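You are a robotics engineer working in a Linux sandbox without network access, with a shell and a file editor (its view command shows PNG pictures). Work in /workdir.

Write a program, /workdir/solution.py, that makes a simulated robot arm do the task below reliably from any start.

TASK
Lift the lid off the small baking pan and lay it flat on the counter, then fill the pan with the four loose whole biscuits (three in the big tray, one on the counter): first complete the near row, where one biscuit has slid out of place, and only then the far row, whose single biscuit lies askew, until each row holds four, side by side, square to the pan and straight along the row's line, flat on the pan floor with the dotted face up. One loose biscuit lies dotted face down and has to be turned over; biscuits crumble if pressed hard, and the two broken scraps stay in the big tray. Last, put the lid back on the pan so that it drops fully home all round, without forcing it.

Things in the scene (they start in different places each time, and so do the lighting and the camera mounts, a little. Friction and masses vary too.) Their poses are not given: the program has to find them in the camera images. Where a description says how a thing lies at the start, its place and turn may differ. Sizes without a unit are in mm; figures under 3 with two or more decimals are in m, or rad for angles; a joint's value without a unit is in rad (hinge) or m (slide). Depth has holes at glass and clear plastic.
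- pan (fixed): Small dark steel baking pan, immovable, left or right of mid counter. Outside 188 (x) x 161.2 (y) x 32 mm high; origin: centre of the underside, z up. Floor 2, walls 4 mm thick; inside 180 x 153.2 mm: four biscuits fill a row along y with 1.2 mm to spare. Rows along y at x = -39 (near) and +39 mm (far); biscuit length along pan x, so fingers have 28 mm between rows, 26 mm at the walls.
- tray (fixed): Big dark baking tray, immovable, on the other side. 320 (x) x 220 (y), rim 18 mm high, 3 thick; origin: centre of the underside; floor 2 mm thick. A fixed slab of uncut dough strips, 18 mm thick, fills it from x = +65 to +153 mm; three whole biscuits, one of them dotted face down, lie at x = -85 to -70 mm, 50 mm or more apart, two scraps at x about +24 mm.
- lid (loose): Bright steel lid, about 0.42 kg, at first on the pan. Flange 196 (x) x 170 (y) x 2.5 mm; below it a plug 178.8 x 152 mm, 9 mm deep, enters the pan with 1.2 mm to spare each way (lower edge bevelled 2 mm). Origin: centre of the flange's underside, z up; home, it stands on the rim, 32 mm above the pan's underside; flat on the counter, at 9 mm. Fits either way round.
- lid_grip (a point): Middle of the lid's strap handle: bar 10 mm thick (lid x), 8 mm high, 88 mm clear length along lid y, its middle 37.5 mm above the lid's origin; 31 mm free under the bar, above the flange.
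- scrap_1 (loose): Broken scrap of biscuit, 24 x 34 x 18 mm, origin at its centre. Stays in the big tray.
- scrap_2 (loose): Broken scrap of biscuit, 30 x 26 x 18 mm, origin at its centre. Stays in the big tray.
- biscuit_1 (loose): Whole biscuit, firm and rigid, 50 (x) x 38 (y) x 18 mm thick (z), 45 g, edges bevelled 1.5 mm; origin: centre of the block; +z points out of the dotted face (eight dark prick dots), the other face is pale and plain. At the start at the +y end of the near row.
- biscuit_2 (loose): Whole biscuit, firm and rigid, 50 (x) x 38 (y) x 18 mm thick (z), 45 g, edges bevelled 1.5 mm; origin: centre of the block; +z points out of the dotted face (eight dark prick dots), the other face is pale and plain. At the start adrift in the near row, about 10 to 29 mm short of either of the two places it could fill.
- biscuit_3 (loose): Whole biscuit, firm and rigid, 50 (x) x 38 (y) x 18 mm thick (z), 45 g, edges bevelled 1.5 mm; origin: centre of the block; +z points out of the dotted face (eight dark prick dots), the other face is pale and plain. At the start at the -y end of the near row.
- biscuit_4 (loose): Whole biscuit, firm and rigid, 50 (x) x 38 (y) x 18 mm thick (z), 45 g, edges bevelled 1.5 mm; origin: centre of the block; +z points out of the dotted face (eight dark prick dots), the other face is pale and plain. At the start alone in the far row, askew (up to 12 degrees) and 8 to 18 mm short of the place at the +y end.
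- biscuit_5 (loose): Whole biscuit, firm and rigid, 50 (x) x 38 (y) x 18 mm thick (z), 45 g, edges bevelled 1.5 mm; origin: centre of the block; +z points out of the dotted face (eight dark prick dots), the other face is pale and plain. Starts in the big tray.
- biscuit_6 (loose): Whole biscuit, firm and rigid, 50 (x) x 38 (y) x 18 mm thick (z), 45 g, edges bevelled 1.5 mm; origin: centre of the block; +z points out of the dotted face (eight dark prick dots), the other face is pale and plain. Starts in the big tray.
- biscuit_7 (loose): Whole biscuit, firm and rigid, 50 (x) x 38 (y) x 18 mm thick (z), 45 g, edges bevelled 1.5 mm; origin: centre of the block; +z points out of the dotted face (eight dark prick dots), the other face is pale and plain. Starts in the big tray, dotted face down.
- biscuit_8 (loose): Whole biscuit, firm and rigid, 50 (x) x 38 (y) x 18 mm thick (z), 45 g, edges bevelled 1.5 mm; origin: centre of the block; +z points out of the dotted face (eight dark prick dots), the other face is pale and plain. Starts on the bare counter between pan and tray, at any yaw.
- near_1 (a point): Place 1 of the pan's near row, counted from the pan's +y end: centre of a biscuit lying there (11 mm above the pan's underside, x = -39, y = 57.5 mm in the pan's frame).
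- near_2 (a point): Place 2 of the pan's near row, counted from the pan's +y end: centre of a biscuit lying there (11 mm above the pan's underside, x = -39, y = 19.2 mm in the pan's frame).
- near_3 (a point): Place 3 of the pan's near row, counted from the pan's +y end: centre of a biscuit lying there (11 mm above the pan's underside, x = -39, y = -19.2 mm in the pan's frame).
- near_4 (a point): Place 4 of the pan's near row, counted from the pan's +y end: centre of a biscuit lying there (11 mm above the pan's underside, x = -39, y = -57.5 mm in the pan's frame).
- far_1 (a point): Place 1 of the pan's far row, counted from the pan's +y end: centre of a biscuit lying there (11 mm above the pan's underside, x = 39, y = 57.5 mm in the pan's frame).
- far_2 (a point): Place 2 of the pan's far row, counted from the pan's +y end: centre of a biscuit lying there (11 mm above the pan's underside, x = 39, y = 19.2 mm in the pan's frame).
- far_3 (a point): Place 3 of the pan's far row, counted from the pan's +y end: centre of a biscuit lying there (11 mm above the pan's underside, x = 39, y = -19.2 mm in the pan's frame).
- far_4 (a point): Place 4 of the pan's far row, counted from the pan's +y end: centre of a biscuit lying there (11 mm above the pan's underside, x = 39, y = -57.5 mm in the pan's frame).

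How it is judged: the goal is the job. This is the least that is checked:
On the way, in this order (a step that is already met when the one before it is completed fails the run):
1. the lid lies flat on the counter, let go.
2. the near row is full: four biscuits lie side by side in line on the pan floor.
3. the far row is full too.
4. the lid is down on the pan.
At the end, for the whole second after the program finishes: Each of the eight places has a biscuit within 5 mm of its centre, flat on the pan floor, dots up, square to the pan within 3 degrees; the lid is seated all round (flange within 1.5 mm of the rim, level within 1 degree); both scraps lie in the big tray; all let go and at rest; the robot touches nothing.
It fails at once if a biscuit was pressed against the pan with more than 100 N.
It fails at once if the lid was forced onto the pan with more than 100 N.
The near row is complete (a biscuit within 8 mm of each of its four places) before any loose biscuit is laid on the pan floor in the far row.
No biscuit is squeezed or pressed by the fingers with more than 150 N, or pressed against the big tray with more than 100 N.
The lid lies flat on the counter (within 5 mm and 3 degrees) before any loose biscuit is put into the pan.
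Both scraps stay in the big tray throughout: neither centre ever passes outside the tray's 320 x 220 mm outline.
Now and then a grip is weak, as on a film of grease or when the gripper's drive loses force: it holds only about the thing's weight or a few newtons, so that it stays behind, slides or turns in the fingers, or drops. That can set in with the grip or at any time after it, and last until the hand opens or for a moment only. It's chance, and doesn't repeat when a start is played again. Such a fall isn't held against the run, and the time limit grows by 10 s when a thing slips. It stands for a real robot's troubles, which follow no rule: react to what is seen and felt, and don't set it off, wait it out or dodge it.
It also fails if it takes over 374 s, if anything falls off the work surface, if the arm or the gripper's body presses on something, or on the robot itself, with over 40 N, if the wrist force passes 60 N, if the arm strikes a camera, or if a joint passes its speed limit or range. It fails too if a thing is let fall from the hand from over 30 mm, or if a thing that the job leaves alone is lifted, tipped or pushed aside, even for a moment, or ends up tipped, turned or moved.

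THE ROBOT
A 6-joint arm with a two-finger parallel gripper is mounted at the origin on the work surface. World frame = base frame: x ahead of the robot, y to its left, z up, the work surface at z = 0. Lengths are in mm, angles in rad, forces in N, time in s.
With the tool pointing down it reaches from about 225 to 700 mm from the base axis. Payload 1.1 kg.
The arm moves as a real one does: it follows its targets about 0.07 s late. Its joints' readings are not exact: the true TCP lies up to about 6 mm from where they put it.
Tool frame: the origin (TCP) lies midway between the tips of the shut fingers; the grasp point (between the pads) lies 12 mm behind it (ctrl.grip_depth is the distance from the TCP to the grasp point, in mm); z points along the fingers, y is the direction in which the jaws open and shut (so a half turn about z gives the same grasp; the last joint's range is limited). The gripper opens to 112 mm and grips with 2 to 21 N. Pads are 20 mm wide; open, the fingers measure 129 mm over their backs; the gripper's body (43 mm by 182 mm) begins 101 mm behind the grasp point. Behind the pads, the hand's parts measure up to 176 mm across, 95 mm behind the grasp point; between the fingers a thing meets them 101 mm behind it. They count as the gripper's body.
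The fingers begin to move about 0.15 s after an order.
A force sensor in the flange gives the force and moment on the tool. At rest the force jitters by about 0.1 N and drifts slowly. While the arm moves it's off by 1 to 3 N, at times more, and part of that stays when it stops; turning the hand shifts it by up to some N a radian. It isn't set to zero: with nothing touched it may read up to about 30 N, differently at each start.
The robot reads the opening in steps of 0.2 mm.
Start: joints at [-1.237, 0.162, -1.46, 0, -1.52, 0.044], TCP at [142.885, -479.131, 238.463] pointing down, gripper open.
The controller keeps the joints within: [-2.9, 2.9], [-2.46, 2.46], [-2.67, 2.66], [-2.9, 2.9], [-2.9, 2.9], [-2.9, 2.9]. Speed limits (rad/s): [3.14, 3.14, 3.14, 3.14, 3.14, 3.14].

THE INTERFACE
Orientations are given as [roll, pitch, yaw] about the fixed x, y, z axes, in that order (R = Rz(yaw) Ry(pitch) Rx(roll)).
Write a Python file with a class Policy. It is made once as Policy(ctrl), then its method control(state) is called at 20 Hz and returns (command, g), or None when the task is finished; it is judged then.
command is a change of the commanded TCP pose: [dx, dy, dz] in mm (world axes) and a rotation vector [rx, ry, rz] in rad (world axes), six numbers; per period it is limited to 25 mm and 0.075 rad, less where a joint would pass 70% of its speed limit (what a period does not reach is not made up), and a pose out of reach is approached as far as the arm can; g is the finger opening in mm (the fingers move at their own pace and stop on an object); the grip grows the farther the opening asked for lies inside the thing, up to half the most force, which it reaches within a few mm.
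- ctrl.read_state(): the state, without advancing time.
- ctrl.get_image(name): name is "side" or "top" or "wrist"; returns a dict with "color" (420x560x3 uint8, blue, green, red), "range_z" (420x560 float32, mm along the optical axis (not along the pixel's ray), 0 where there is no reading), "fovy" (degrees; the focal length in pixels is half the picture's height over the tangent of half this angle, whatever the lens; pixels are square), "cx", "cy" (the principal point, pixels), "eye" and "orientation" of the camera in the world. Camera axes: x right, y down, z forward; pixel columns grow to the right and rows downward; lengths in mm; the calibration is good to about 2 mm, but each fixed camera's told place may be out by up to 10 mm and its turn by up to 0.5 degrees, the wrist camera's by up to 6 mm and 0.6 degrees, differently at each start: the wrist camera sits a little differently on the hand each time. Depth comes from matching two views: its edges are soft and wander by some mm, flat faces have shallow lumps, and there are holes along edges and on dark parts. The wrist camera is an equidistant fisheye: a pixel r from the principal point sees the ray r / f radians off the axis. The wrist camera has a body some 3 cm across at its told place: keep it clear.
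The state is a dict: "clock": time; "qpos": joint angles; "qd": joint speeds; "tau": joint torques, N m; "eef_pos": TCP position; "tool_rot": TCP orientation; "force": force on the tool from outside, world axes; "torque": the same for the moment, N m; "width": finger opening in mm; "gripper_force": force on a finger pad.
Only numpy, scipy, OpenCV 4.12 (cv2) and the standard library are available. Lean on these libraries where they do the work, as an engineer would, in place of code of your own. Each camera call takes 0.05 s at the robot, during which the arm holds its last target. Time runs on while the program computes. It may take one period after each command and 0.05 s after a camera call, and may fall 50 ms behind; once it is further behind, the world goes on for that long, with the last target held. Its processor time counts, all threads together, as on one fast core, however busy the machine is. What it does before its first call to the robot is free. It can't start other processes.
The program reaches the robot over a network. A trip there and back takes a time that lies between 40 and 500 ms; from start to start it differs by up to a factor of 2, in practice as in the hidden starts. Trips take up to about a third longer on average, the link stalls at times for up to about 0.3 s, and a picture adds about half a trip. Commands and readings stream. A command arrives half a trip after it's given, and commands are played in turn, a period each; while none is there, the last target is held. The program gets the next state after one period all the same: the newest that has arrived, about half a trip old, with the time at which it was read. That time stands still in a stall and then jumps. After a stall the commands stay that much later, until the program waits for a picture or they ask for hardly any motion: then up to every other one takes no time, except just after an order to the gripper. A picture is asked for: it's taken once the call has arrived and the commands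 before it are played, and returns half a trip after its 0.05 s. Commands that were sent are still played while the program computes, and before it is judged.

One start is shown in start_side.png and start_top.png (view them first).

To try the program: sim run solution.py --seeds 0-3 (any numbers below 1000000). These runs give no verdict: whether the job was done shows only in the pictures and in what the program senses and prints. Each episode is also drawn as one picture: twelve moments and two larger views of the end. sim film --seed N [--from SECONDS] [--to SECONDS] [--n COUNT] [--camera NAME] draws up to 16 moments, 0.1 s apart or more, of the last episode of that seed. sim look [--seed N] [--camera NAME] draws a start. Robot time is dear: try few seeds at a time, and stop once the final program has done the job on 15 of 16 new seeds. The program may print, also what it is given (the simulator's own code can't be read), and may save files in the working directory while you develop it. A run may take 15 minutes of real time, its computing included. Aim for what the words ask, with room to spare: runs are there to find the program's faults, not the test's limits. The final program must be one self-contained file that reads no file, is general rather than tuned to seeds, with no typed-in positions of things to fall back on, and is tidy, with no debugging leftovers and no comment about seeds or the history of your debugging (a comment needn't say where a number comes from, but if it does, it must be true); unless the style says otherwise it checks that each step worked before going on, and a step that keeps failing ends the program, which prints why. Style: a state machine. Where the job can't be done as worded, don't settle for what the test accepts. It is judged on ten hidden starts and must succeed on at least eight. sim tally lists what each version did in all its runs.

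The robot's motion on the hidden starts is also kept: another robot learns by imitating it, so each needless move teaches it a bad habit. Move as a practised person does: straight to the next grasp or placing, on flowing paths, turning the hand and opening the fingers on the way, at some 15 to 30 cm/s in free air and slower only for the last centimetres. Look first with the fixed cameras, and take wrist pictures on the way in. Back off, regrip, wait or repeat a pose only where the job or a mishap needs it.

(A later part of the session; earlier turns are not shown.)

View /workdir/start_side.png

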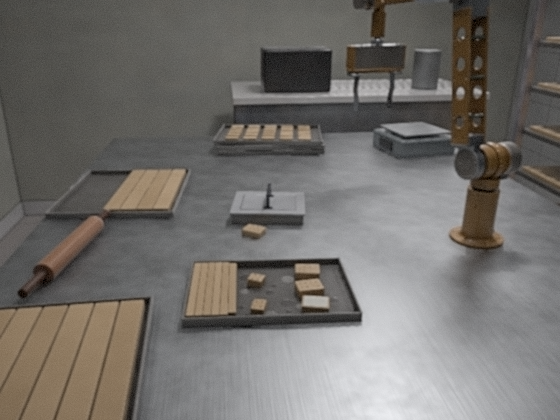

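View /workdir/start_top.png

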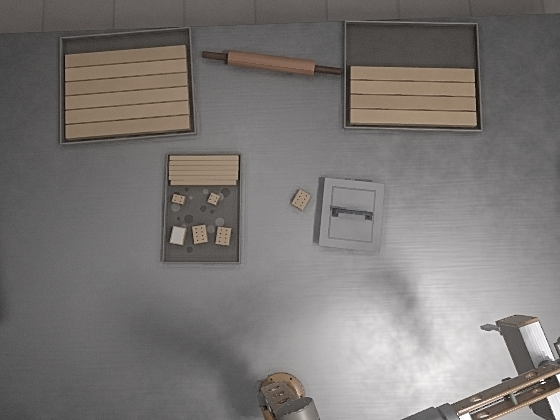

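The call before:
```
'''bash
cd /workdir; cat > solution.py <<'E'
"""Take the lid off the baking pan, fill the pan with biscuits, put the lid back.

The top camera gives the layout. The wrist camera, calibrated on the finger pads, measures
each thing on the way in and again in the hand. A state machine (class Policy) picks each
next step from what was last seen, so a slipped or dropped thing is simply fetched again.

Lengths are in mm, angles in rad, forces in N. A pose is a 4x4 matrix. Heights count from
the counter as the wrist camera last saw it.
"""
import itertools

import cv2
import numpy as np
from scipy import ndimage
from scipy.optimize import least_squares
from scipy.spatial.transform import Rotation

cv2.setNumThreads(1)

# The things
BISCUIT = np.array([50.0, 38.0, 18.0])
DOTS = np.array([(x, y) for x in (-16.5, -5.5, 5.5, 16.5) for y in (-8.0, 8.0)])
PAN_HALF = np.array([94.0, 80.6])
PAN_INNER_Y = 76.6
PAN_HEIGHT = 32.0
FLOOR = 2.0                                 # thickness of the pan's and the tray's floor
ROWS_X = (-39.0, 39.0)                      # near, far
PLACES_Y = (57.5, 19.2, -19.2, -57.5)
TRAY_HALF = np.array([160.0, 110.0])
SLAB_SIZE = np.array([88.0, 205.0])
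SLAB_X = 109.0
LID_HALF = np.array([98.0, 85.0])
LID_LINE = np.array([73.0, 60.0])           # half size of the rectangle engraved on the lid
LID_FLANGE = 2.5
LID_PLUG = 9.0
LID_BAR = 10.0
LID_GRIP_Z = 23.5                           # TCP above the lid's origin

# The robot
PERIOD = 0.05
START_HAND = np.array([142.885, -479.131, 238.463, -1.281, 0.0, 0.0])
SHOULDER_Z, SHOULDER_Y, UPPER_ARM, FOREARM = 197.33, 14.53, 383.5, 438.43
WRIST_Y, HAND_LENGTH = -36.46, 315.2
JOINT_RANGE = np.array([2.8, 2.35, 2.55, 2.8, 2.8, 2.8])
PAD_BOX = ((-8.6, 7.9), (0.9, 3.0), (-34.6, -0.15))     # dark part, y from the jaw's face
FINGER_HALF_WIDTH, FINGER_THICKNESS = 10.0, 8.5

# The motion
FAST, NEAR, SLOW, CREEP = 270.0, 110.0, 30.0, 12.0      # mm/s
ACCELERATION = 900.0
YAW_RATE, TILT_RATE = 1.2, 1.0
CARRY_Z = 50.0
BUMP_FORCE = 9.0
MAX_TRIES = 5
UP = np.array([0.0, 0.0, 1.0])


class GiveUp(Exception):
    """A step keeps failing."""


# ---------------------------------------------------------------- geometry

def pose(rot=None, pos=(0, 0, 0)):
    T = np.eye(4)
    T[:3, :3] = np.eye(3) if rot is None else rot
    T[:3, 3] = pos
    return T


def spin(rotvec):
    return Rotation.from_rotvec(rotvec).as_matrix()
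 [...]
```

        T = pose(rot, face[:3, 3] - face[:3, 2] * BISCUIT[deep] / 2)
        if T[2, 3] - half_height(rot) < -5:
            continue
        side = np.sign(view.facing(T[:3, 3], rot[:, 2]))
        pale = pale_share(view, T, side) > 0.5
        if deep == 2 and not pale:
            continue
        return T @ pose(spin([np.pi, 0, 0])) if (side > 0) == pale else T
    return None


def find_biscuits(view):
    """Poses of the whole biscuits in a wrist view; z points out of the dotted face."""
    found = find_dotted(view)
    raised = view.valid & (view.points[..., 2] > 7) & (view.points[..., 2] < 110)
    filled = view.tan.astype(np.uint8)
    cv2.drawContours(filled, cv2.findContours(filled, cv2.RETR_EXTERNAL, cv2.CHAIN_APPROX_SIMPLE)[0], -1, 1, -1)
    pale = morph(morph((filled > 0) & ~view.tan & raised, cv2.MORPH_OPEN, 9), cv2.MORPH_DILATE, 7)
    for region in itertools.chain(blobs(pale, 600), blobs((filled > 0) & raised, 500)):
        points = view.points[region][raised[region]][::2].astype(float)
        for T in found:
            points = points[(np.abs(to_local(T, points)) > BISCUIT / 2 + 4).any(1)]
        if len(points) > 200:
            T = biscuit_from_face(view, points)
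            if T is not None and all(np.linalg.norm(T[:3, 3] - other[:3, 3]) > 16 for other in found):
                found.append(T)
    return found


# ---------------------------------------------------------------- the scene

class Biscuit:
    def __init__(self, T, exact=True):
        self.T, self.exact = T, exact

    @property
    def centre(self):
        return self.T[:3, 3]


class Scene:
    """Where things were last seen."""

    def __init__(self, view):
        self.lid = spot_lid(view)
        centres = spot_biscuits(view)
        self.tray = spot_tray(view, centres)
        if self.lid is None or self.tray is None:
            raise GiveUp("the top camera does not show the lidded pan and the big tray")
        self.pan = flat_pose(*self.lid[:2, 3], 0, yaw_of(self.lid))
        self.biscuits = [Biscuit(pose(None, centre), exact=False) for centre in centres]
        self.top_error = np.zeros(3)
        self.bare = view.points[::2, ::2][(view.valid & (np.abs(view.height) < 7))[::2, ::2]].astype(float)

    def anchor(self, lid):
        """Take the pan's pose from a close view of its lid; shift the top camera's findings along."""
        shift = np.r_[lid[:2, 3] - self.pan[:2, 3], 0]
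        self.pan = flat_pose(*lid[:2, 3], 0, yaw_of(facing_like(lid, self.pan)))
        self.top_error += shift
        self.tray = moved(self.tray, shift)
        self.bare += shift
        for biscuit in self.biscuits:
            if not biscuit.exact:
                biscuit.T = moved(biscuit.T, shift)

    def floor_height(self, points):
        in_tray = outside_by(self.tray, TRAY_HALF, points)
        doubtful = (np.abs(in_tray) < 20) | (outside_by(self.pan, PAN_HALF, points) < 20)
        return np.where(doubtful, np.nan, FLOOR * (in_tray < 0))

    def update(self, view, poses):
        """Put what a wrist view shows in place of what was remembered."""
        def stale(biscuit):
            replaced = any(np.linalg.norm(T[:3, 3] - biscuit.centre) < (17 if biscuit.exact else 27) for T in poses)
            return replaced or view.sees_through(biscuit.centre + 5 * UP)

        self.biscuits = [b for b in self.biscuits if not stale(b)] + [Biscuit(T) for T in poses]

    def nearest(self, point, within):
        close = [b for b in self.biscuits if b.exact and np.linalg.norm(b.centre - point) < within]
        return min(close, key=lambda b: np.linalg.norm(b.centre - point), default=None)

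    def in_pan(self, biscuit):
        return outside_by(self.pan, PAN_HALF, biscuit.centre) < 12

    def lying(self, biscuit):
        """(row, x off the row's line, y, yaw) of a biscuit lying dots up in a row, else None."""
        T = np.linalg.inv(self.pan) @ biscuit.T
        row = int(T[0, 3] > 0)
        x, yaw = T[0, 3] - ROWS_X[row], wrap(yaw_of(T), np.pi)
        flat = tilt_of(T) < np.radians(4.5) and T[2, 3] < FLOOR + BISCUIT[2] / 2 + 1.8
        if biscuit.exact and flat and abs(x) < 14 and abs(T[1, 3]) < PAN_INNER_Y and abs(yaw) < 0.45:
            return row, x, T[1, 3], yaw
        return None

    def row(self, row):
        """The y of the biscuit in each filled place of a row, and the row's other biscuits."""
        filled, adrift = {}, []
        for biscuit in self.biscuits:
            lying = self.lying(biscuit)
            if lying and lying[0] == row:
                _, x, y, yaw = lying
                place = int(np.abs(np.subtract(PLACES_Y, y)).argmin())
                if abs(x) < 2.5 and abs(y - PLACES_Y[place]) < 2.5 and abs(yaw) < np.radians(2):
                    filled[place] = y
                else:
                    adrift.append(biscuit)
        return filled, adrift

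    def seat(self, row, place):
        """The poses in which a biscuit enters a place and in which it is let go.

        The last of a row goes in midway between its neighbours. The others go in with some
        room and are then pushed snugly towards the nearer end wall.
        """
        filled = self.row(row)[0]
        filled.pop(place, None)
        side = np.sign(PLACES_Y[place])
        from_wall = min(place, 3 - place)
        if len(filled) == 3:
            edges = {-1: PAN_INNER_Y + BISCUIT[1] / 2, 4: -PAN_INNER_Y - BISCUIT[1] / 2, **filled}
            entry = final = (edges[place - 1] + edges[place + 1]) / 2
        elif from_wall == 0 or place - side in filled:
            snug = side * (PAN_INNER_Y - BISCUIT[1] * (from_wall + 0.5))
            entry, final = snug - side * (0.5 if place + side in filled else 3.0), snug + side * 0.6
        else:
            entry = final = PLACES_Y[place]
        return [self.pan @ pose(None, (ROWS_X[row], y, FLOOR + BISCUIT[2] / 2)) for y in (entry, final)]

    def pan_rim(self):
        """Points along the pan's rim, which is too dark for reliable depth."""
        along = np.linspace(-1, 1, 80)[:, None]
        sides = [np.hstack(pair) for s in (-1, 1) for pair in ((along, 0 * along + s), (0 * along + s, along))]
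        rim = np.vstack([np.vstack(sides) * (PAN_HALF - inset) for inset in (0.5, 3.5)])
        return to_world(self.pan, np.column_stack([rim, np.full(len(rim), PAN_HEIGHT)]))

    def free_spots(self, half, radii):
        """Counter points where a rectangle square to the pan has room, nearest to the pan first."""
        cell, n = 10.0, 90
        grid = to_world(self.pan, np.dstack([*(cell * np.mgrid[-n:n + 1, -n:n + 1]), np.zeros((2 * n + 1,) * 2)]))
        index = np.round(to_local(self.pan, self.bare)[:, :2] / cell).astype(int) + n
        free = np.zeros(grid.shape[:2], bool)
        free[tuple(index[(np.abs(index - n) <= n).all(1)].T)] = True
        free = ndimage.binary_closing(free)
        free &= outside_by(self.tray, TRAY_HALF, grid) > 8
        free &= (outside_by(self.pan, LID_HALF, grid) > 0) & (outside_by(self.lid, LID_HALF, grid) > 0)
        for biscuit in self.biscuits:
            free &= np.linalg.norm((grid - biscuit.centre)[..., :2], axis=-1) > 34
        free = ndimage.minimum_filter(free, 2 * np.round(np.asarray(half) / cell).astype(int) + 1)
        radius = np.linalg.norm(grid, axis=-1)
        spots = grid[free & (radius > radii[0]) & (radius < radii[1])]
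        return spots[np.argsort(np.linalg.norm(spots - self.pan[:3, 3], axis=1))]

    def lid_spot(self):
        """A pose for the lid on the counter, near the pan and off the way to the tray."""
        spots = self.free_spots(LID_HALF + 25, (290, 620))
        spots = spots[segment_distance(spots, self.pan[:3, 3], self.tray[:3, 3]) > 150]
        if not len(spots):
            raise GiveUp("there is no room on the counter for the lid")
        return pose(self.pan[:3, :3], spots[0] + LID_PLUG * UP)

    def biscuit_spot(self, near):
        """A point on the counter with room to lay a biscuit down and turn it over."""
        spots = self.free_spots((60, 70), (400, 560))
        if not len(spots):
            spots = self.free_spots((50, 50), (330, 620))
        if not len(spots):
            raise GiveUp("there is no room on the counter to lay a biscuit down")
        return spots[np.linalg.norm(spots - near, axis=1).argmin()]


# ---------------------------------------------------------------- grasps

class Grasp:
    """A tool pose on a biscuit, and the pose to lay it down in if it can't go to the pan yet."""

    def __init__(self, tool, size, opening, lay_down=None):
        self.tool, self.size, self.opening, self.lay_down = tool, size, opening, lay_down
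        self.tight = False


def fingertip_height(tool, opening):
    spread = np.array([FINGER_HALF_WIDTH, opening / 2 + FINGER_THICKNESS])
    return tool[2, 3] - np.abs(tool[2, :2]) @ spread


def finger_hits(tool, opening, obstacles):
    """How many obstacle points, taken as solid below, are in the way of the open fingers."""
    hits = np.zeros(len(obstacles), bool)
    for depth in range(0, 36, 5):
        points = obstacles - depth * UP
        x, y, z = to_local(tool, points).T
        outward = np.abs(y) - opening / 2
        thickness = FINGER_THICKNESS + np.clip(-z - 33, 0, 10)
        hits |= (np.abs(x) < FINGER_HALF_WIDTH + 1) & (outward > -1) & (outward < thickness + 1) & (z < 1)
    return hits.sum()


def grasp_pose(T, jaw, approach, opening, shift, lay_down):
    """Tool pose on a biscuit, as deep as the surface under it allows, now and when laid down."""
    rot = np.column_stack([np.cross(jaw, approach), jaw, approach])
    for depth in np.arange(5.0, -12.0, -0.5):
        tool = pose(rot, T[:3, 3] + depth * approach + shift * rot[:, 0])
        ends = [T] if lay_down is None else [T, lay_down]
        if all(fingertip_height(end @ np.linalg.inv(T) @ tool, opening) > end[2, 3] - half_height(end) + 2.2
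               for end in ends):
            break
    return tool


def grasp_options(T, scene):
    """Ways to take a biscuit, best kind first: lists of (jaw axis, approach, pose to lay it down in)."""
    rot, centre = T[:3, :3], T[:3, 3]
    rest = settled(rot)
    level_axes = [k for k in range(3) if abs(rot[2, k]) < 0.65]

    def straight_down(k):
        return -unit(UP - rot[:, k] * rot[2, k])

    def on_spot(end, k):
        spot = scene.biscuit_spot(centre)
        turn = wrap(np.arctan2(spot[1], spot[0]) - np.arctan2(end[1, k], end[0, k]), np.pi)
        return pose(spin(UP * turn) @ end, spot + half_height(end) * UP)

    if rest[2, 2] > 0.5:
        if 0 in level_axes:
            yield [(0, -rot[:, 2] if tilt_of(T) > 0.08 else -UP, None)]
            if abs(rot[2, 1]) < 0.33:
                yield [(0, straight_down(0), None)]
    else:
        k = 0 if abs(rest[2, 0]) < 0.5 else 1
        turns = [(-spin(rest[:, k] * angle / -2) @ UP, spin(rest[:, k] * angle) @ rest)
                 for angle in (np.pi / 2, -np.pi / 2)]
        turns = [(rot @ rest.T @ approach, end) for approach, end in turns if end[2, 2] > rest[2, 2] + 0.5]
        support = centre[2] - half_height(rest)
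        if support < FLOOR + 2.5 and np.abs(rot[2]).max() > 0.99 and outside_by(scene.pan, PAN_HALF, centre) > 0:
            floor = FLOOR * (outside_by(scene.tray, TRAY_HALF, centre) < 0)
            yield [(k, approach, pose(end, (*centre[:2], floor + half_height(end)))) for approach, end in turns]
        yield [(k, approach, on_spot(end, k)) for approach, end in turns]
    for k in level_axes:
        if abs(rest[2, k]) < 0.5:
            yield [(k, straight_down(k), on_spot(rest, 0 if abs(rest[2, 0]) < 0.5 else 1))]


def choose_grasp(T, scene, obstacles, hand):
    """The best grasp with room for the fingers, or else the one with least in its way."""
    obstacles = obstacles[np.linalg.norm(obstacles - T[:3, 3], axis=1) < 90]
    obstacles = obstacles[(np.abs(to_local(T, obstacles)) > BISCUIT / 2 + 3.5).any(1)]
    fallback = (np.inf, None)
    for options in grasp_options(T, scene):
        for margin, shift in ((14, 0), (8, 0), (8, 6), (8, -6)):
            choices = []
            for (k, approach, lay_down), sign in itertools.product(options, (1, -1)):
                opening = BISCUIT[k] + margin
                jaw = unit(sign * (T[:3, k] - approach * (approach @ T[:3, k])))
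                tool = grasp_pose(T, jaw, approach, opening, shift, lay_down)
                ends = [tool] if lay_down is None else [tool, lay_down @ np.linalg.inv(T) @ tool]
                if not all(reachable(end) for end in ends):
                    continue
                hits = sum(finger_hits(end, opening, obstacles) for end in ends)
                if lay_down is not None:
                    hits += (np.abs(to_local(lay_down, obstacles)) < BISCUIT / 2 + 3).all(1).sum()
                camera_below = ends[-1][2, 0] < -0.3
                cost = abs(hand_vector(tool)[3] - hand[3]) + camera_below
                choices.append((hits if hits > 3 else 0, cost, Grasp(tool, BISCUIT[k], opening, lay_down)))
            if choices:
                hits, _, grasp = min(choices, key=lambda choice: choice[:2])
                grasp.tight = hits > 0 or margin < 14
                if hits == 0:
                    return grasp
                if hits < fallback[0]:
                    fallback = (hits, grasp)
    return fallback[1]


def steps(change, speed):
    """Increments, one per period, of a smooth move by a change of the hand vector."""
    distance = np.linalg.norm(change[:3])
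    turning = max(abs(change[3]) / YAW_RATE, np.linalg.norm(change[4:]) / TILT_RATE)
    cruise = max(distance / speed, np.sqrt(distance / ACCELERATION), turning, np.sqrt(turning / 3))
    n = max(1, int(np.ceil(cruise / PERIOD)))
    profile = np.convolve(np.convolve(np.ones(n), np.ones(min(n, 9 if speed > NEAR or turning > 0.3 else 4))), [1, 1])
    return np.outer(profile / profile.sum(), change)


# ---------------------------------------------------------------- the state machine

class Policy:
    """Each state is a generator of robot commands that returns the next state.

    survey -> grip_lid -> park_lid -> inspect_pan -> plan
    plan -> grip_biscuit -> slide | insert | lay_down -> plan
    plan -> grip_lid -> close_pan -> end
    A lost biscuit leads to search, a lost lid to grip_lid.
    """

    def __init__(self, ctrl):
        self.ctrl = ctrl
        self.state = None
        self.command = START_HAND.copy()    # commanded hand vector, in the robot's own heights
        self.opening = 112.0
        self.counter_z = 0.0                # the counter's height in the robot's readings
        self.lens = self.told_mount = self.mount = None
        self.scene = self.view = None
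        self.seen = []                      # biscuit poses in the latest view, if still current
        self.lid_seen = False
        self.pan_known = self.pan_full = False
        self.biscuit = self.grasp = self.place = None
        self.sliding = False
        self.held = None                    # pose of the held thing in the tool frame
        self.held_size = 0.0
        self.lost_at = None
        self.tries = {}
        self.most_placed = 0
        self.machine = self.run()

    def control(self, state):
        self.state = state
        return next(self.machine, None)

    def run(self):
        step = self.survey
        try:
            while step is not None:
                step = yield from step()
            print("Done: both rows are full and the lid is home.")
        except GiveUp as reason:
            print(f"Gave up in {step.__name__}: {reason}")

    def count(self, what, limit=MAX_TRIES):
        self.tries[what] = self.tries.get(what, 0) + 1
        if self.tries[what] > limit:
            raise GiveUp(f"{what} ({self.tries[what]} times)")

    def mishap(self, what):
        print(f"{self.state['clock']:.1f} s: {what}")
        self.count(what)

    # Moving and sensing

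    @property
    def hand(self):
        return self.command - [0, 0, self.counter_z, 0, 0, 0]

    @property
    def tool(self):
        return hand_pose(self.hand)

    def measured_tool(self):
        return pose(euler(self.state["tool_rot"]), self.state["eef_pos"])

    def send(self, change):
        before = hand_pose(self.command)
        self.command = self.command + change
        turn = Rotation.from_matrix(hand_pose(self.command)[:3, :3] @ before[:3, :3].T).as_rotvec()
        yield np.r_[change[:3], turn], self.opening

    def hold(self, periods):
        for _ in range(periods):
            yield from self.send(np.zeros(6))

    def grip_lost(self):
        """Whether the fingers have shut past the held thing. Notes where it was last held."""
        if self.held is None:
            return False
        if self.state["width"] < self.held_size - 5:
            return True
        self.lost_at = moved(self.measured_tool(), -self.counter_z * UP) @ self.held
        return False

    def move(self, *legs, guard=None):
        """Flow through legs (tool pose, speed, periods of overlap with the leg before).

        Stops and returns False if the held thing is lost or the force changes by more than guard.
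        """
        path, start = np.zeros((0, 6)), self.hand
        for target, speed, overlap in legs:
            end = hand_vector(target)
            leg = steps(end - start, speed)
            first = max(len(path) - min(overlap, len(leg)), 0)
            path = np.vstack([path, np.zeros((first + len(leg) - len(path), 6))])
            path[first:] += leg
            start = end
        rest_force = self.state["force"]
        self.seen, self.lid_seen = [], False
        for change in path:
            if self.grip_lost():
                for share in (0.8, 0.6, 0.4, 0.2):
                    yield from self.send(share * change * [1, 1, change[2] > 0, 1, 1, 1])
                return False
            if guard and np.linalg.norm(self.state["force"] - rest_force) > guard:
                return False
            yield from self.send(change)
        return True

    def route(self, target, clear_z=CARRY_Z):
        """Legs that rise clear of things and cross over to a pose above them."""
        here = self.tool
        far = np.linalg.norm((target - here)[:2, 3]) > 12 or abs(hand_vector(target)[3] - self.hand[3]) > 0.15
        if not far:
            return [(target, FAST, 0)]
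        handle = to_world(self.scene.lid, np.array([[0, y, 42.0] for y in (-45, 0, 45)]))
        if segment_distance(handle, here[:3, 3], target[:3, 3]).min() < 55:
            clear_z = max(clear_z, handle[:, 2].max() + 16)
        legs = []
        if here[2, 3] < clear_z - 3:
            legs.append((moved(here, (clear_z - here[2, 3]) * UP), FAST, 0))
        above = moved(target, max(clear_z - target[2, 3], 0) * UP)
        legs.append((above, FAST, 5))
        if above[2, 3] > target[2, 3]:
            legs.append((target, FAST, 4))
        return legs

    def tool_for(self, *tools):
        """Of some tool poses, the reachable one that needs the least turning."""
        tools = [T for T in tools if reachable(T)]
        if not tools:
            raise GiveUp("the thing is out of reach")
        return min(tools, key=lambda T: abs(hand_vector(T)[3] - self.hand[3]))

    def tool_above(self, T, z, back=0.0):
        """A downward tool pose with the jaws along T's x axis, set back from the camera's side."""
        tools = [hand_pose([*T[:2, 3], z, yaw_of(T) + side * np.pi / 2, 0, 0]) for side in (-1, 1)]
        return self.tool_for(*(tool @ pose(None, (-back, 0, 0)) for tool in tools))

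    def tool_placing(self, T):
        """The tool pose that puts the held thing at a pose, either way round."""
        return self.tool_for(*(goal @ np.linalg.inv(self.held) for goal in (T, half_turned(T))))

    def look(self):
        """Take a wrist picture, and from it the counter's height."""
        yield from self.hold(2)
        picture = self.ctrl.get_image("wrist")
        self.state = self.ctrl.read_state()
        tool = pose(euler(picture["orientation"]), picture["eye"]) @ np.linalg.inv(self.told_mount)
        if np.linalg.norm(tool[:3, 3] - self.command[:3]) > 12:
            yield from self.arrive()
            self.command = hand_vector(self.measured_tool())
        tool = moved(tool, -self.counter_z * UP)
        self.view = View(picture, self.lens, tool @ self.mount, tool, self.state["width"])
        self.counter_z += self.view.level(tool[:3, 3], 9, self.scene.floor_height)

    def look_for_biscuits(self):
        """Update the scene from a wrist picture. Returns the held biscuit's pose in the tool frame."""
        yield from self.look()
        self.seen, in_hand = find_biscuits(self.view), None
        if self.held is not None and not self.grip_lost():
            for i, T in enumerate(self.seen):
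                if np.linalg.norm(T[:3, 3] - self.view.tool[:3, 3]) < 24:
                    in_hand = np.linalg.inv(self.view.tool) @ self.seen.pop(i)
                    break
        self.scene.update(self.view, self.seen)
        return in_hand

    def look_for_lid(self):
        """Update the lid's pose from a wrist picture. Returns whether it was found."""
        yield from self.look()
        holding = self.held is not None and not self.grip_lost()
        lid = find_lid(self.view, self.view.tool @ self.held if holding else self.scene.lid)
        self.lid_seen = lid is not None
        if self.lid_seen:
            self.scene.lid = lid
            if holding:
                self.held = np.linalg.inv(self.view.tool) @ lid
        return self.lid_seen

    def arrive(self):
        """Wait until the readings, which come late, show the arm at rest."""
        yield from self.hold(4)
        for _ in range(16):
            close = np.linalg.norm(self.state["eef_pos"] - self.command[:3]) < 2.5
            if close and np.abs(self.state["qd"]).max() < 0.02:
                break
            yield from self.hold(1)

    def touch_down(self, *legs):
        """Lower the held thing along some legs. Returns whether it got there unhindered."""
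        rest_force = self.state["force"]
        if not (yield from self.move(*legs, guard=BUMP_FORCE + 3)):
            return False
        yield from self.arrive()
        return not self.grip_lost() and (self.state["force"] - rest_force)[2] < BUMP_FORCE + 3

    def close_on(self, size):
        """Shut the fingers. Returns whether they hold something of the expected size."""
        self.opening = max(size - 12, 0.0)
        widths = []
        for _ in range(40):
            yield from self.hold(1)
            widths.append(self.state["width"])
            if widths[-1] < size - 5:
                return False
            if len(widths) > 3 and widths[-1] < size + 2 and self.state["gripper_force"] > 1:
                break
        yield from self.hold(1)
        self.held_size = size
        return self.state["width"] < size + 4

    def let_go(self, opening):
        self.opening, self.held = opening, None
        yield from self.hold(5)

    def back_off(self, height):
        yield from self.move((moved(self.tool, height * UP), NEAR, 0))

    # States

    def survey(self):
        """Find the layout with the top camera and calibrate the wrist camera."""
        top = self.ctrl.get_image("top")
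        picture = self.ctrl.get_image("wrist")
        tool = self.measured_tool()
        self.lens = Lens(picture, True)
        self.told_mount = np.linalg.inv(tool) @ pose(euler(picture["orientation"]), picture["eye"])
        self.mount = calibrate_mount(picture, self.lens, self.told_mount, tool, self.opening)
        self.scene = Scene(top_view(top))
        yield from ()
        return self.grip_lid

    def grip_lid(self):
        """Look at the lid on the way in and take it by the handle."""
        scene = self.scene
        self.held, self.opening = None, LID_BAR + 26
        if not self.lid_seen:
            extra = 25 * self.tries.get("the lid is not where it was expected", 0)
            above = self.tool_above(scene.lid, scene.lid[2, 3] + 75 + 2 * extra, back=extra)
            yield from self.move(*self.route(above))
            if not (yield from self.look_for_lid()):
                self.mishap("the lid is not where it was expected")
                return self.grip_lid
        if not self.pan_known:
            scene.anchor(scene.lid)
        if self.pan_full and self.lid_home():
            return self.withdraw
        lid = scene.lid
        tool = self.tool_for(*(lid @ hand_pose([0, 0, LID_GRIP_Z, side * np.pi / 2, 0, 0]) for side in (-1, 1)))
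        over = tool @ pose(None, (0, 0, -26))
        legs = [(over, FAST, 0), (tool, NEAR, 3)] if self.hand[2] > over[2, 3] else [(tool, NEAR, 0)]
        if not (yield from self.move(*legs, guard=BUMP_FORCE + 5)) or not (yield from self.close_on(LID_BAR)):
            self.mishap("the fingers missed the lid's handle")
            yield from self.let_go(LID_BAR + 26)
            yield from self.back_off(40)
            return self.grip_lid
        self.held = np.linalg.inv(tool) @ lid
        if not self.pan_known:
            if (yield from self.look_for_lid()):
                scene.anchor(scene.lid)
            self.pan_known = True
        if self.pan_full and tilt_of(lid) > 0.12 and outside_by(scene.pan, PAN_HALF, lid[:3, 3]) < 0:
            self.pan_full = False           # it dipped deep enough to disturb the biscuits
        return self.close_pan if self.pan_full else self.park_lid

    def lid_home(self):
        lid = np.linalg.inv(self.scene.pan) @ self.scene.lid
        return np.hypot(*lid[:2, 3]) < 3 and abs(lid[2, 3] - PAN_HEIGHT) < 1.2 and tilt_of(lid) < np.radians(0.9)

    def lid_parked(self):
        lid = self.scene.lid
        clear = outside_by(self.scene.pan, PAN_HALF, lid[:3, 3]) > LID_HALF[1]
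        return clear and abs(lid[2, 3] - LID_PLUG) < 2 and tilt_of(lid) < np.radians(1.5)

    def carry_lid(self, goal, gap):
        """Bring the lid to a gap above a goal and look how it sits in the hand. False if it is lost."""
        lid = self.tool @ self.held
        sag = np.abs(lid[2, :2]) @ LID_HALF
        high = PAN_HEIGHT + LID_PLUG + 15
        above = self.tool_placing(moved(goal, (high - goal[2, 3]) * UP))
        legs = [(moved(self.tool, max(high + sag - lid[2, 3], 0) * UP), NEAR, 0), (above, FAST, 3)]
        if goal[2, 3] + gap < high - 5:
            legs.append((self.tool_placing(moved(goal, gap * UP)), FAST, 5))
        if (yield from self.move(*legs)):
            yield from self.look_for_lid()
        return not self.grip_lost()

    def lid_lost(self):
        self.mishap("the lid slipped from the fingers")
        lid = self.lost_at
        self.scene.lid = flat_pose(*lid[:2, 3], PAN_HEIGHT, yaw_of(lid))
        self.lid_seen = False
        yield from self.let_go(LID_BAR + 26)
        yield from self.move(*self.route(self.tool_above(self.scene.lid, 150, back=30), clear_z=100))
        yield from self.look_for_lid()
        return self.inspect_pan if self.lid_seen and not self.pan_full and self.lid_parked() else self.grip_lid

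    def park_lid(self):
        """Lay the lid flat on a free part of the counter."""
        self.scene.lid = self.scene.pan
        goal = self.scene.lid_spot()
        if not (yield from self.carry_lid(goal, 22)):
            return self.lid_lost
        yield from self.touch_down((self.tool_placing(moved(goal, 6 * UP)), NEAR, 0),
                                   (self.tool_placing(moved(goal, -0.5 * UP)), SLOW, 3))
        if self.grip_lost():
            return self.lid_lost
        self.scene.lid = goal
        yield from self.let_go(LID_BAR + 26)
        if not (yield from self.look_for_lid()) or not self.lid_parked():
            self.mishap("the lid does not lie flat on the counter")
            return self.grip_lid
        return self.inspect_pan

    def inspect_pan(self):
        """Look into the pan from where the fingers hide none of it."""
        self.opening = BISCUIT[0] + 14
        near_row = self.scene.pan @ pose(None, (ROWS_X[0] / 2, 0, 0))
        yield from self.move(*self.route(self.tool_above(near_row, 85, back=58)))
        yield from self.look_for_biscuits()
        return self.plan

    def plan(self):
        """Choose the next biscuit and its place: the near row first, in a row the adrift ones first."""
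        yield from ()
        scene = self.scene
        rows = [scene.row(row) for row in (0, 1)]
        placed = sum(len(filled) for filled, _ in rows)
        if placed > self.most_placed:
            self.most_placed, self.tries = placed, {}
        if placed == 8:
            self.pan_full = True
            return self.grip_lid
        self.count("handled biscuits without filling a place", 14)
        row = 0 if len(rows[0][0]) < 4 else 1
        filled, adrift = rows[row]
        empty = [place for place in (0, 3, 1, 2) if place not in filled]
        astray = [b for b in scene.biscuits if scene.in_pan(b) and not scene.lying(b)]
        loose = [b for b in scene.biscuits if not scene.in_pan(b)]
        self.sliding = bool(adrift) and not astray
        self.place = (row, empty[0])
        if astray:
            self.biscuit = max(astray, key=lambda b: b.centre[2])
        elif adrift:
            self.biscuit, place = min(itertools.product(adrift, empty),
                                      key=lambda pair: abs(scene.lying(pair[0])[2] - PLACES_Y[pair[1]]))
            self.place = (row, place)
        elif loose:
            self.biscuit = min(loose, key=lambda b: (b.T[2, 2] < 0.7, np.linalg.norm(b.centre - self.hand[:3])))
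        else:
            return self.search
        return self.grip_biscuit

    def straddles(self, T):
        """Whether the open fingers are round a biscuit, along one of its axes."""
        local = np.linalg.inv(self.tool) @ T
        return np.linalg.norm(local[:3, 3]) < 14 and np.abs(local[1, :3]).max() > 0.98

    def grip_biscuit(self):
        """Look at the chosen biscuit on the way in and take it as its pose demands."""
        scene, biscuit = self.scene, self.biscuit
        in_view = any(T is biscuit.T for T in self.seen)
        close = np.linalg.norm((biscuit.centre - self.hand[:3])[:2]) < 100 and self.hand[2] > CARRY_Z - 5
        if not (in_view and (close or self.straddles(biscuit.T))):
            self.opening = BISCUIT[0] + 14
            lie = biscuit.T if biscuit.exact and abs(biscuit.T[2, 0]) < 0.7 else pose(scene.pan[:3, :3], biscuit.centre)
            height, back = (biscuit.centre[2] + 48, 5) if biscuit.exact else (75, 25)
            yield from self.move(*self.route(self.tool_above(lie, height, back)))
            yield from self.look_for_biscuits()
            found = scene.nearest(biscuit.centre, 30)
            if found is None or not any(T is found.T for T in self.seen):
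                self.mishap("a biscuit is not where it was expected")
                scene.biscuits = [b for b in scene.biscuits if b is not biscuit]
                self.lost_at = biscuit.T
                return self.search
            if found.T[2, 2] < 0.7 <= biscuit.T[2, 2] or bool(scene.lying(found)) != bool(scene.lying(biscuit)):
                return self.plan
            biscuit = found

        obstacles = np.vstack([self.view.obstacles(), scene.pan_rim()])
        grasp = self.grasp = choose_grasp(biscuit.T, scene, obstacles, self.hand)
        if grasp is None:
            raise GiveUp("a biscuit lies out of reach")
        self.opening = grasp.opening
        if self.straddles(biscuit.T) and self.tool[:3, 1] @ grasp.tool[:3, 1] > 0.98:
            legs = [(grasp.tool, NEAR, 0)]
            if self.tool[:3, 2] @ grasp.tool[:3, 2] < 0.9:
                legs = [(moved(self.tool, 4 * UP), NEAR, 0), (moved(grasp.tool, 4 * UP), NEAR, 4), (grasp.tool, NEAR, 4)]
        else:
            top = biscuit.centre[2] + half_height(biscuit.T)
            if outside_by(scene.pan, PAN_HALF, biscuit.centre) < 45:
                top = max(top, PAN_HEIGHT)
            above = moved(grasp.tool, (top + 8 - fingertip_height(grasp.tool, grasp.opening)) * UP)
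            legs = self.route(above, clear_z=above[2, 3]) + [(grasp.tool, CREEP if grasp.tight else NEAR, 3)]
        if grasp.tight:
            yield from self.move(*legs[:-1])
            yield from self.hold(4)
            legs = legs[-1:]
        reached = yield from self.move(*legs, guard=BUMP_FORCE if grasp.tight else BUMP_FORCE + 9)
        if not reached or not (yield from self.close_on(grasp.size)):
            self.mishap("the fingers did not close on the biscuit")
            self.opening = grasp.opening
            yield from self.hold(4 * reached)
            yield from self.back_off(50)
            yield from self.look_for_biscuits()
            return self.plan

        scene.biscuits.remove(biscuit)
        self.biscuit, self.lost_at = biscuit, biscuit.T
        self.held = np.linalg.inv(grasp.tool) @ biscuit.T
        if grasp.lay_down is not None:
            return self.lay_down
        return self.slide if self.sliding else self.insert

    def biscuit_lost(self):
        self.mishap("a biscuit slipped from the fingers")
        self.held = None
        if self.hand[2] < CARRY_Z - 10:
            yield from self.back_off(CARRY_Z - self.hand[2])
        return self.search

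    def check_place(self):
        """Let go of the biscuit in the pan and look whether it fills its place."""
        expected = self.tool @ self.held
        yield from self.let_go(BISCUIT[0] + 12)
        yield from self.look_for_biscuits()
        if self.scene.nearest(expected[:3, 3], 25) is None:
            self.mishap("a biscuit is not to be seen after letting go")
            return self.inspect_pan
        row, place = self.place
        if place not in self.scene.row(row)[0]:
            self.mishap("a biscuit does not lie true in its place")
        return self.plan

    def slide(self):
        """Slide a biscuit that is adrift in its row into its place, squaring it on the way."""
        entry, final = self.scene.seat(*self.place)
        self.held = self.squared(self.held)
        yield from self.move((self.tool_placing(moved(entry, 0.8 * UP)), 2 * SLOW, 0),
                             (self.tool_placing(final), SLOW / 2, 4), guard=BUMP_FORCE + 3)
        return self.biscuit_lost if self.grip_lost() else self.check_place

    @staticmethod
    def squared(held):
        """A held biscuit's pose without the measuring noise that the flat pads rule out."""
        rot = spin(swing(held[:3, 0], np.array([0, np.sign(held[1, 0]), 0.0]))) @ held[:3, :3]
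        if -rot[2, 2] > np.cos(np.radians(3)):
            rot = spin(swing(rot[:, 2], -UP)) @ rot
        return pose(rot, held[:3, 3])

    def insert(self):
        """Carry the biscuit over its place, look how it sits in the hand, and lower it in."""
        clear = PAN_HEIGHT + 10 - FLOOR
        entry, _ = self.scene.seat(*self.place)
        if not (yield from self.move(*self.route(self.tool_placing(moved(entry, clear * UP)), CARRY_Z - 4))):
            return self.biscuit_lost
        held = yield from self.look_for_biscuits()
        if self.grip_lost():
            return self.biscuit_lost
        if held is not None:
            self.held = self.squared(held)
        row, place = self.place
        filled, adrift = self.scene.row(row)
        sits_well = held is not None and -held[2, 2] > np.cos(0.4) and abs(held[0, 3]) < 8 and held[2, 3] > -10
        if not sits_well or place in filled or self.tries.get("a biscuit caught on its way in", 0) % 3 == 2:
            self.mishap("a biscuit cannot go in as it is held")
            self.tries["a biscuit caught on its way in"] = 0
            rest = settled((self.tool @ self.held)[:3, :3])
            self.grasp.lay_down = pose(rest, self.scene.biscuit_spot(self.hand[:3]) + half_height(rest) * UP)
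            self.grasp.tight = True
            return self.lay_down

        entry, final = self.scene.seat(row, place)
        mouth = PAN_HEIGHT - FLOOR if place in (0, 3) else BISCUIT[2]
        legs = [(self.tool_placing(moved(entry, (mouth + 3) * UP)), NEAR, 0),
                (self.tool_placing(moved(entry, 1.0 * UP)), SLOW if len(filled) == 3 else 2 * SLOW, 1),
                (self.tool_placing(moved(final, -0.3 * UP)), SLOW / 2, 3)]
        if (yield from self.touch_down(*legs)):
            return self.check_place
        if self.grip_lost():
            return self.biscuit_lost
        self.mishap("a biscuit caught on its way in")
        return self.insert

    def lay_down(self):
        """Lay the biscuit down outside the pan, mostly a quarter turn nearer to dots up."""
        goal = self.grasp.lay_down
        tool = goal @ np.linalg.inv(self.held)
        if np.linalg.norm((tool - self.tool)[:2, 3]) < 15:
            lift = np.linalg.norm(BISCUIT[:2] if abs(self.held[1, 0]) < 0.5 else BISCUIT[1:]) / 2 + FLOOR + 5
            start = self.tool @ self.held
            legs = [(moved(self.tool, max(lift - start[2, 3], 0) * UP), NEAR, 0),
                    (moved(tool, max(lift - goal[2, 3], 3) * UP), NEAR, 4)]
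        else:
            legs = self.route(moved(tool, 20 * UP), CARRY_Z + 15)
        if not (yield from self.move(*legs)):
            return self.biscuit_lost
        yield from self.touch_down((tool, CREEP if self.grasp.tight else 2 * SLOW, 0))
        if self.grip_lost():
            return self.biscuit_lost
        yield from self.let_go(self.grasp.size + 14)
        yield from self.look_for_biscuits()
        self.biscuit = self.scene.nearest(goal[:3, 3], 30)
        if self.biscuit is None:
            self.mishap("a biscuit is not to be seen after letting go")
            return self.search
        if self.grasp.tight or self.sliding:
            return self.plan
        self.count("turned a biscuit without getting it dots up", 8)
        return self.grip_biscuit

    def search(self):
        """Look for a missing biscuit where it was last held, then in the pan, then from the top."""
        scene = self.scene
        self.count("searched for a biscuit", 8)
        self.opening = BISCUIT[0] + 14
        spots = ([] if self.lost_at is None else [self.lost_at[:3, 3]]) + [scene.pan[:3, 3]]
        self.lost_at = None
        for spot in spots:
            yield from self.move(*self.route(self.tool_above(pose(scene.pan[:3, :3], spot), 105, back=50)))
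            yield from self.look_for_biscuits()
            if len(scene.biscuits) >= 8:
                return self.plan
        yield from self.move(*self.route(hand_pose(START_HAND)))
        for centre in spot_biscuits(top_view(self.ctrl.get_image("top"))):
            biscuit = Biscuit(pose(None, centre + scene.top_error), exact=False)
            known = any(np.linalg.norm(b.centre - biscuit.centre) < 30 for b in scene.biscuits)
            if not known and not scene.in_pan(biscuit):
                scene.biscuits.append(biscuit)
        return self.plan

    def close_pan(self):
        """Lower the lid into the pan, let go, and look whether it is home."""
        home = moved(self.scene.pan, PAN_HEIGHT * UP)
        if not (yield from self.carry_lid(home, LID_PLUG + 15)):
            return self.lid_lost
        seated = yield from self.touch_down((self.tool_placing(moved(home, (LID_PLUG + 3) * UP)), NEAR, 0),
                                            (self.tool_placing(home), SLOW / 2, 1))
        if self.grip_lost():
            return self.lid_lost
        if not seated:
            self.mishap("the lid caught on the rim")
            return self.close_pan
        self.scene.lid = home
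        yield from self.let_go(LID_BAR + 26)
        if not (yield from self.look_for_lid()) or not self.lid_home():
            self.mishap("the lid is not home")
            return self.grip_lid
        return self.withdraw

    def withdraw(self):
        """Lift the open hand clear of the handle."""
        yield from self.back_off(max(PAN_HEIGHT + 70 - self.hand[2], 0))
        yield from self.hold(2)
        return None
E
cat > dev/hook.py <<'E'

# ---- dev hook
import pickle as _pk, time as _tm, traceback as _tb
np.set_printoptions(precision=2,suppress=True,linewidth=200)
_P=Policy
class _Ctrl:
    def __init__(s,c,o): s.c=c;s.o=o
    def get_image(s,n):
        im=s.c.get_image(n); s.o._im.append(dict(name=n,im=im,k=len(s.o._log),step=s.o._step)); return im
    def read_state(s): return s.c.read_state()
class Policy(_P):
    def __init__(s,c):
        s._im=[];s._log=[];s._step='';s._cpu=0
        super().__init__(_Ctrl(c,s))
    def run(s):
        step=s.survey
        try:
            while step is not None:
                s._step=step.__name__
                if VERBOSE: print('%.1f'%s.state['clock'],s._step,s.place if 'plan'!=s._step else '')
                step=yield from step()
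            print('DONE')
        except GiveUp as r: print('GAVE UP',s._step,r)
        except Exception: print(_tb.format_exc())
    def look(s):
        yield from super().look()
        v=s.view;s._im[-1].update(camera=v.camera,tool=v.tool,width=v.width,t=s.state['clock'],lid=s.scene.lid,held=s.held,cz=s.counter_z,pan=s.scene.pan,tray=s.scene.tray)
    def look_for_lid(s):
        r=yield from super().look_for_lid()
        L=np.linalg.inv(s.scene.pan)@s.scene.lid
        if VERBOSE or s._step=='close_pan': print('    lid',r,L[:3,3],'yaw %.2f tilt %.2f cz %.2f'%(np.degrees(yaw_of(L)),np.degrees(tilt_of(L)),s.counter_z))
        return r
    def _rows(s):
        o=[]
        for b in s.scene.biscuits:
            L=np.linalg.inv(s.scene.pan)@b.T
            o.append((L[0,3]>0,L[1,3],('(%.1f %.1f %.1f y%.1f t%.1f)'%(*L[:3,3],np.degrees(wrap(yaw_of(L),np.pi)),np.degrees(tilt_of(L)))+('' if any(T is b.T for T in s.seen) else '*')) if b.exact else '(~%.0f %.0f)'%tuple(L[:2,3])))
        return ' '.join(x[2] for x in sorted(o))
    def look_for_biscuits(s):
        r=yield from super().look_for_biscuits()
        if VERBOSE: print('    cz %.2f'%s.counter_z,s._rows(),'' if r is None else 'HELD %s tilt %.1f yaw %.1f'%(r[:3,3],180-np.degrees(tilt_of(r)),np.degrees(wrap(yaw_of(r)-np.pi/2,np.pi))))
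        return r
    def withdraw(s):
        print('FINAL',s._rows()); return (yield from super().withdraw())
    def control(s,st):
        r=super().control(st)
        s._log.append((dict(st),s.command.copy(),s.opening,s._step))
        if r is None:
            fn='/workdir/data/run_%d.pkl'%int(abs(s._log[0][0]['force'][0])*10)
            print(fn);_pk.dump((s._log,s._im,s.mount),open(fn,'wb'))
        return r
E
cat > dev/go.sh <<'E'
#!/bin/bash
# usage: go.sh seeds verbose [extra hook]
cd /workdir; (cat solution.py; echo "VERBOSE=${2:-0}"; cat dev/hook.py $3) > dev/run.py; sim run dev/run.py --seeds $1
E
chmod +x dev/go.sh
cat > dev/t1.py <<'E'
import sys,pickle,glob,time;sys.path.insert(0,'/workdir')
from solution import *
np.set_printoptions(precision=2,suppress=True,linewidth=180)
log,ims=pickle.load(open('data/p2.pkl','rb'))
S=[[(n,i,s) for n,i,s,k in (ims[1],ims[1],ims[0])]]+[pickle.load(open(f,'rb')) for f in sorted(glob.glob('data/start_*.pkl'))]
O=[]
for s in S[::-1]:
    t=time.time();pic,st=s[2][1:];tool=pose(euler(st['tool_rot']),st['eef_pos']);lens=Lens(pic,True)
    told=np.linalg.inv(tool)@pose(euler(pic['orientation']),pic['eye']);m=calibrate_mount(pic,lens,told,tool,112);t1=time.time()
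    v=top_view(s[0][1]);sc=Scene(v);t2=time.time();spot=sc.lid_spot()
    print((m-told)[:3,3],Rotation.from_matrix(told[:3,:3].T@m[:3,:3]).as_rotvec(degrees=True),sc.pan[:2,3],np.degrees(yaw_of(sc.pan)).round(),len(sc.biscuits),spot[:2,3],'%.2f %.2f %.2f'%(t1-t,t2-t1,time.time()-t2))
    I=s[0][1]['color'].copy()
    for T,h in((sc.lid,LID_HALF),(sc.tray,TRAY_HALF),(spot,LID_HALF)):
        cv2.polylines(I,[v.pixels(to_world(T,np.array([[1,1,0],[1,-1,0],[-1,-1,0],[-1,1,0]])*[*h,0])).astype('i4')],True,(0,0,255))
    for b in sc.biscuits: cv2.circle(I,tuple(v.pixels(b.centre).astype(int)),3,(255,0,0),-1)
    cv2.circle(I,tuple(v.pixels(sc.biscuit_spot(sc.tray[:3,3])).astype(int)),3,(0,255,0),-1)
    O.append(I)
cv2.imwrite('data/a.png',np.vstack([np.hstack(O[i:i+3]) for i in (0,3,6)]))
print([reachable(pose(euler(l[0]['tool_rot']),l[0]['eef_pos'])) for l in log[::60]])
for n,pic,st,k in ims[2:]:
    t=time.time();tool=pose(euler(pic['orientation']),pic['eye'])@np.linalg.inv(told);v=View(pic,lens,tool@m,tool,st['width']);d=v.level(tool[:3,3],9,sc.floor_height);t1=time.time()
    B=find_biscuits(v);print('%.2f %.3f %.3f'%(d,t1-t,time.time()-t1),[(T[:3,3],round(np.degrees(wrap(yaw_of(T),np.pi)),1),round(np.degrees(tilt_of(T)),1)) for T in sorted(B,key=lambda T:T[1,3])].__repr__().replace('np.float64','').replace('array',''))
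t=time.time();L=find_lid(v,sc.lid);print(L,sc.lid,time.time()-t)
E
python3 dev/t1.py
```

View /workdir/data/a.png

```text
[ 0.54 -3.87  4.42] [0.26 0.32 0.14] [ 566.49 -307.72] -4.0 3 [ 337.19 -289.78] 0.08 0.03 0.01
[-0.13 -2.27  2.53] [0.23 0.36 0.38] [530.37 263.1 ] -12.0 3 [304.79 259.28] 0.07 0.03 0.01
[ 4.87 -2.33 -0.9 ] [ 0.12  0.01 -0.14] [ 478.7  -248.71] -16.0 3 [ 419.83 -450.29] 0.05 0.02 0.01
[0.17 0.16 1.03] [0.39 0.1  0.48] [576.71 280.42] 11.0 3 [360.67 238.88] 0.06 0.02 0.01
[1.8  0.43 1.38] [ 0.19  0.05 -0.34] [ 498.8  -216.02] -5.0 4 [ 438.58 -431.37] 0.05 0.03 0.01
[-3.43 -3.47 -2.29] [ 0.06  0.19 -0.09] [515.85 303.09] -15.0 3 [294.08 364.09] 0.05 0.02 0.01
[2.83 1.73 0.98] [0.24 0.38 0.03] [484.96 154.47] -4.0 4 [498.5  364.03] 0.05 0.02 0.01
[-0.98 -2.16 -4.38] [0.22 0.3  0.  ] [ 555.74 -165.02] -12.0 3 [ 491.31 -365.89] 0.06 0.02 0.01
[ 3.4  -4.18  1.98] [0.21 0.49 0.55] [ 526.27 -317.22] 8.0 3 [ 298.77 -351.03] 0.05 0.02 0.01
[True, True, True, True, True, True, True, True, True, True, True, True]
0.97 0.007 0.020 [(([458.54, 104.84,  10.96]), (14.2), (0.2)), (([474.66, 176.01,  10.95]), (1.8), (0.2))]
0.95 0.009 0.018 [(([458.32, 104.75,  10.96]), (14.1), (0.1)), (([474.4 , 175.93,  10.96]), (1.8), (0.1))]
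0.95 0.009 0.016 [(([534.71, -37.31,   8.85]), (-46.1), (0.7)), (([458.16, 104.48,  10.91]), (14.2), (0.1)), (([474.24, 175.66,  10.97]), (1.8), (0.1))]
0.97 0.009 0.025 [(([534.78, -37.76,   8.78]), (-46.1), (0.8)), (([474.3 , 175.39,  10.94]), (1.8), (0.3)), (([475.91, 240.47,  10.93]), (-4.9), (179.9))]
0.97 0.009 0.018 [(([458.46, 104.07,  10.9 ]), (14.2), (0.1)), (([474.65, 176.11,  10.82]), (3.1), (179.6)), (([475.51, 240.78,   8.45]), (-5.1), (174.9))]
1.25 0.009 0.016 [(([534.63, -37.02,   9.01]), (-46.0), (0.7)), (([458.06, 104.66,  10.99]), (14.3), (0.2)), (([474.06, 175.77,  11.01]), (1.9), (0.3))]
1.71 0.009 0.013 [(([535.73, -36.55,   8.93]), (-45.8), (1.0)), (([458.7 , 104.86,  11.02]), (14.5), (0.3)), (([474.41, 176.05,  10.89]), (2.0), (0.3))]
0.66 0.009 0.019 [(([458.  , 103.62,  10.93]), (14.0), (0.2)), (([474.19, 174.78,  10.86]), (1.7), (0.1))]
2.08 0.009 0.018 [(([459.01, 104.91,  11.01]), (14.3), (0.6)), (([475.05, 175.95,  10.91]), (1.9), (0.7))]
0.75 0.009 0.017 [(([457.7 , 104.32,  11.08]), (14.6), (0.7)), (([473.68, 175.42,  10.98]), (1.7), (0.2))]
0.81 0.009 0.011 [(([537.91, -37.34,   8.93]), (-45.7), (0.1))]
0.76 0.009 0.010 [(([537.89, -37.41,   8.96]), (-45.8), (0.2))]
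1.11 0.009 0.010 []
[[   0.99   -0.13   -0.    522.07]
 [   0.13    0.99   -0.   -310.46]
 [   0.      0.      1.     32.25]
 [   0.      0.      0.      1.  ]] [[   0.99   -0.15    0.    526.27]
 [   0.15    0.99    0.   -317.22]
 [   0.      0.      1.     32.  ]
 [   0.      0.      0.      1.  ]] 0.023862123489379883
```

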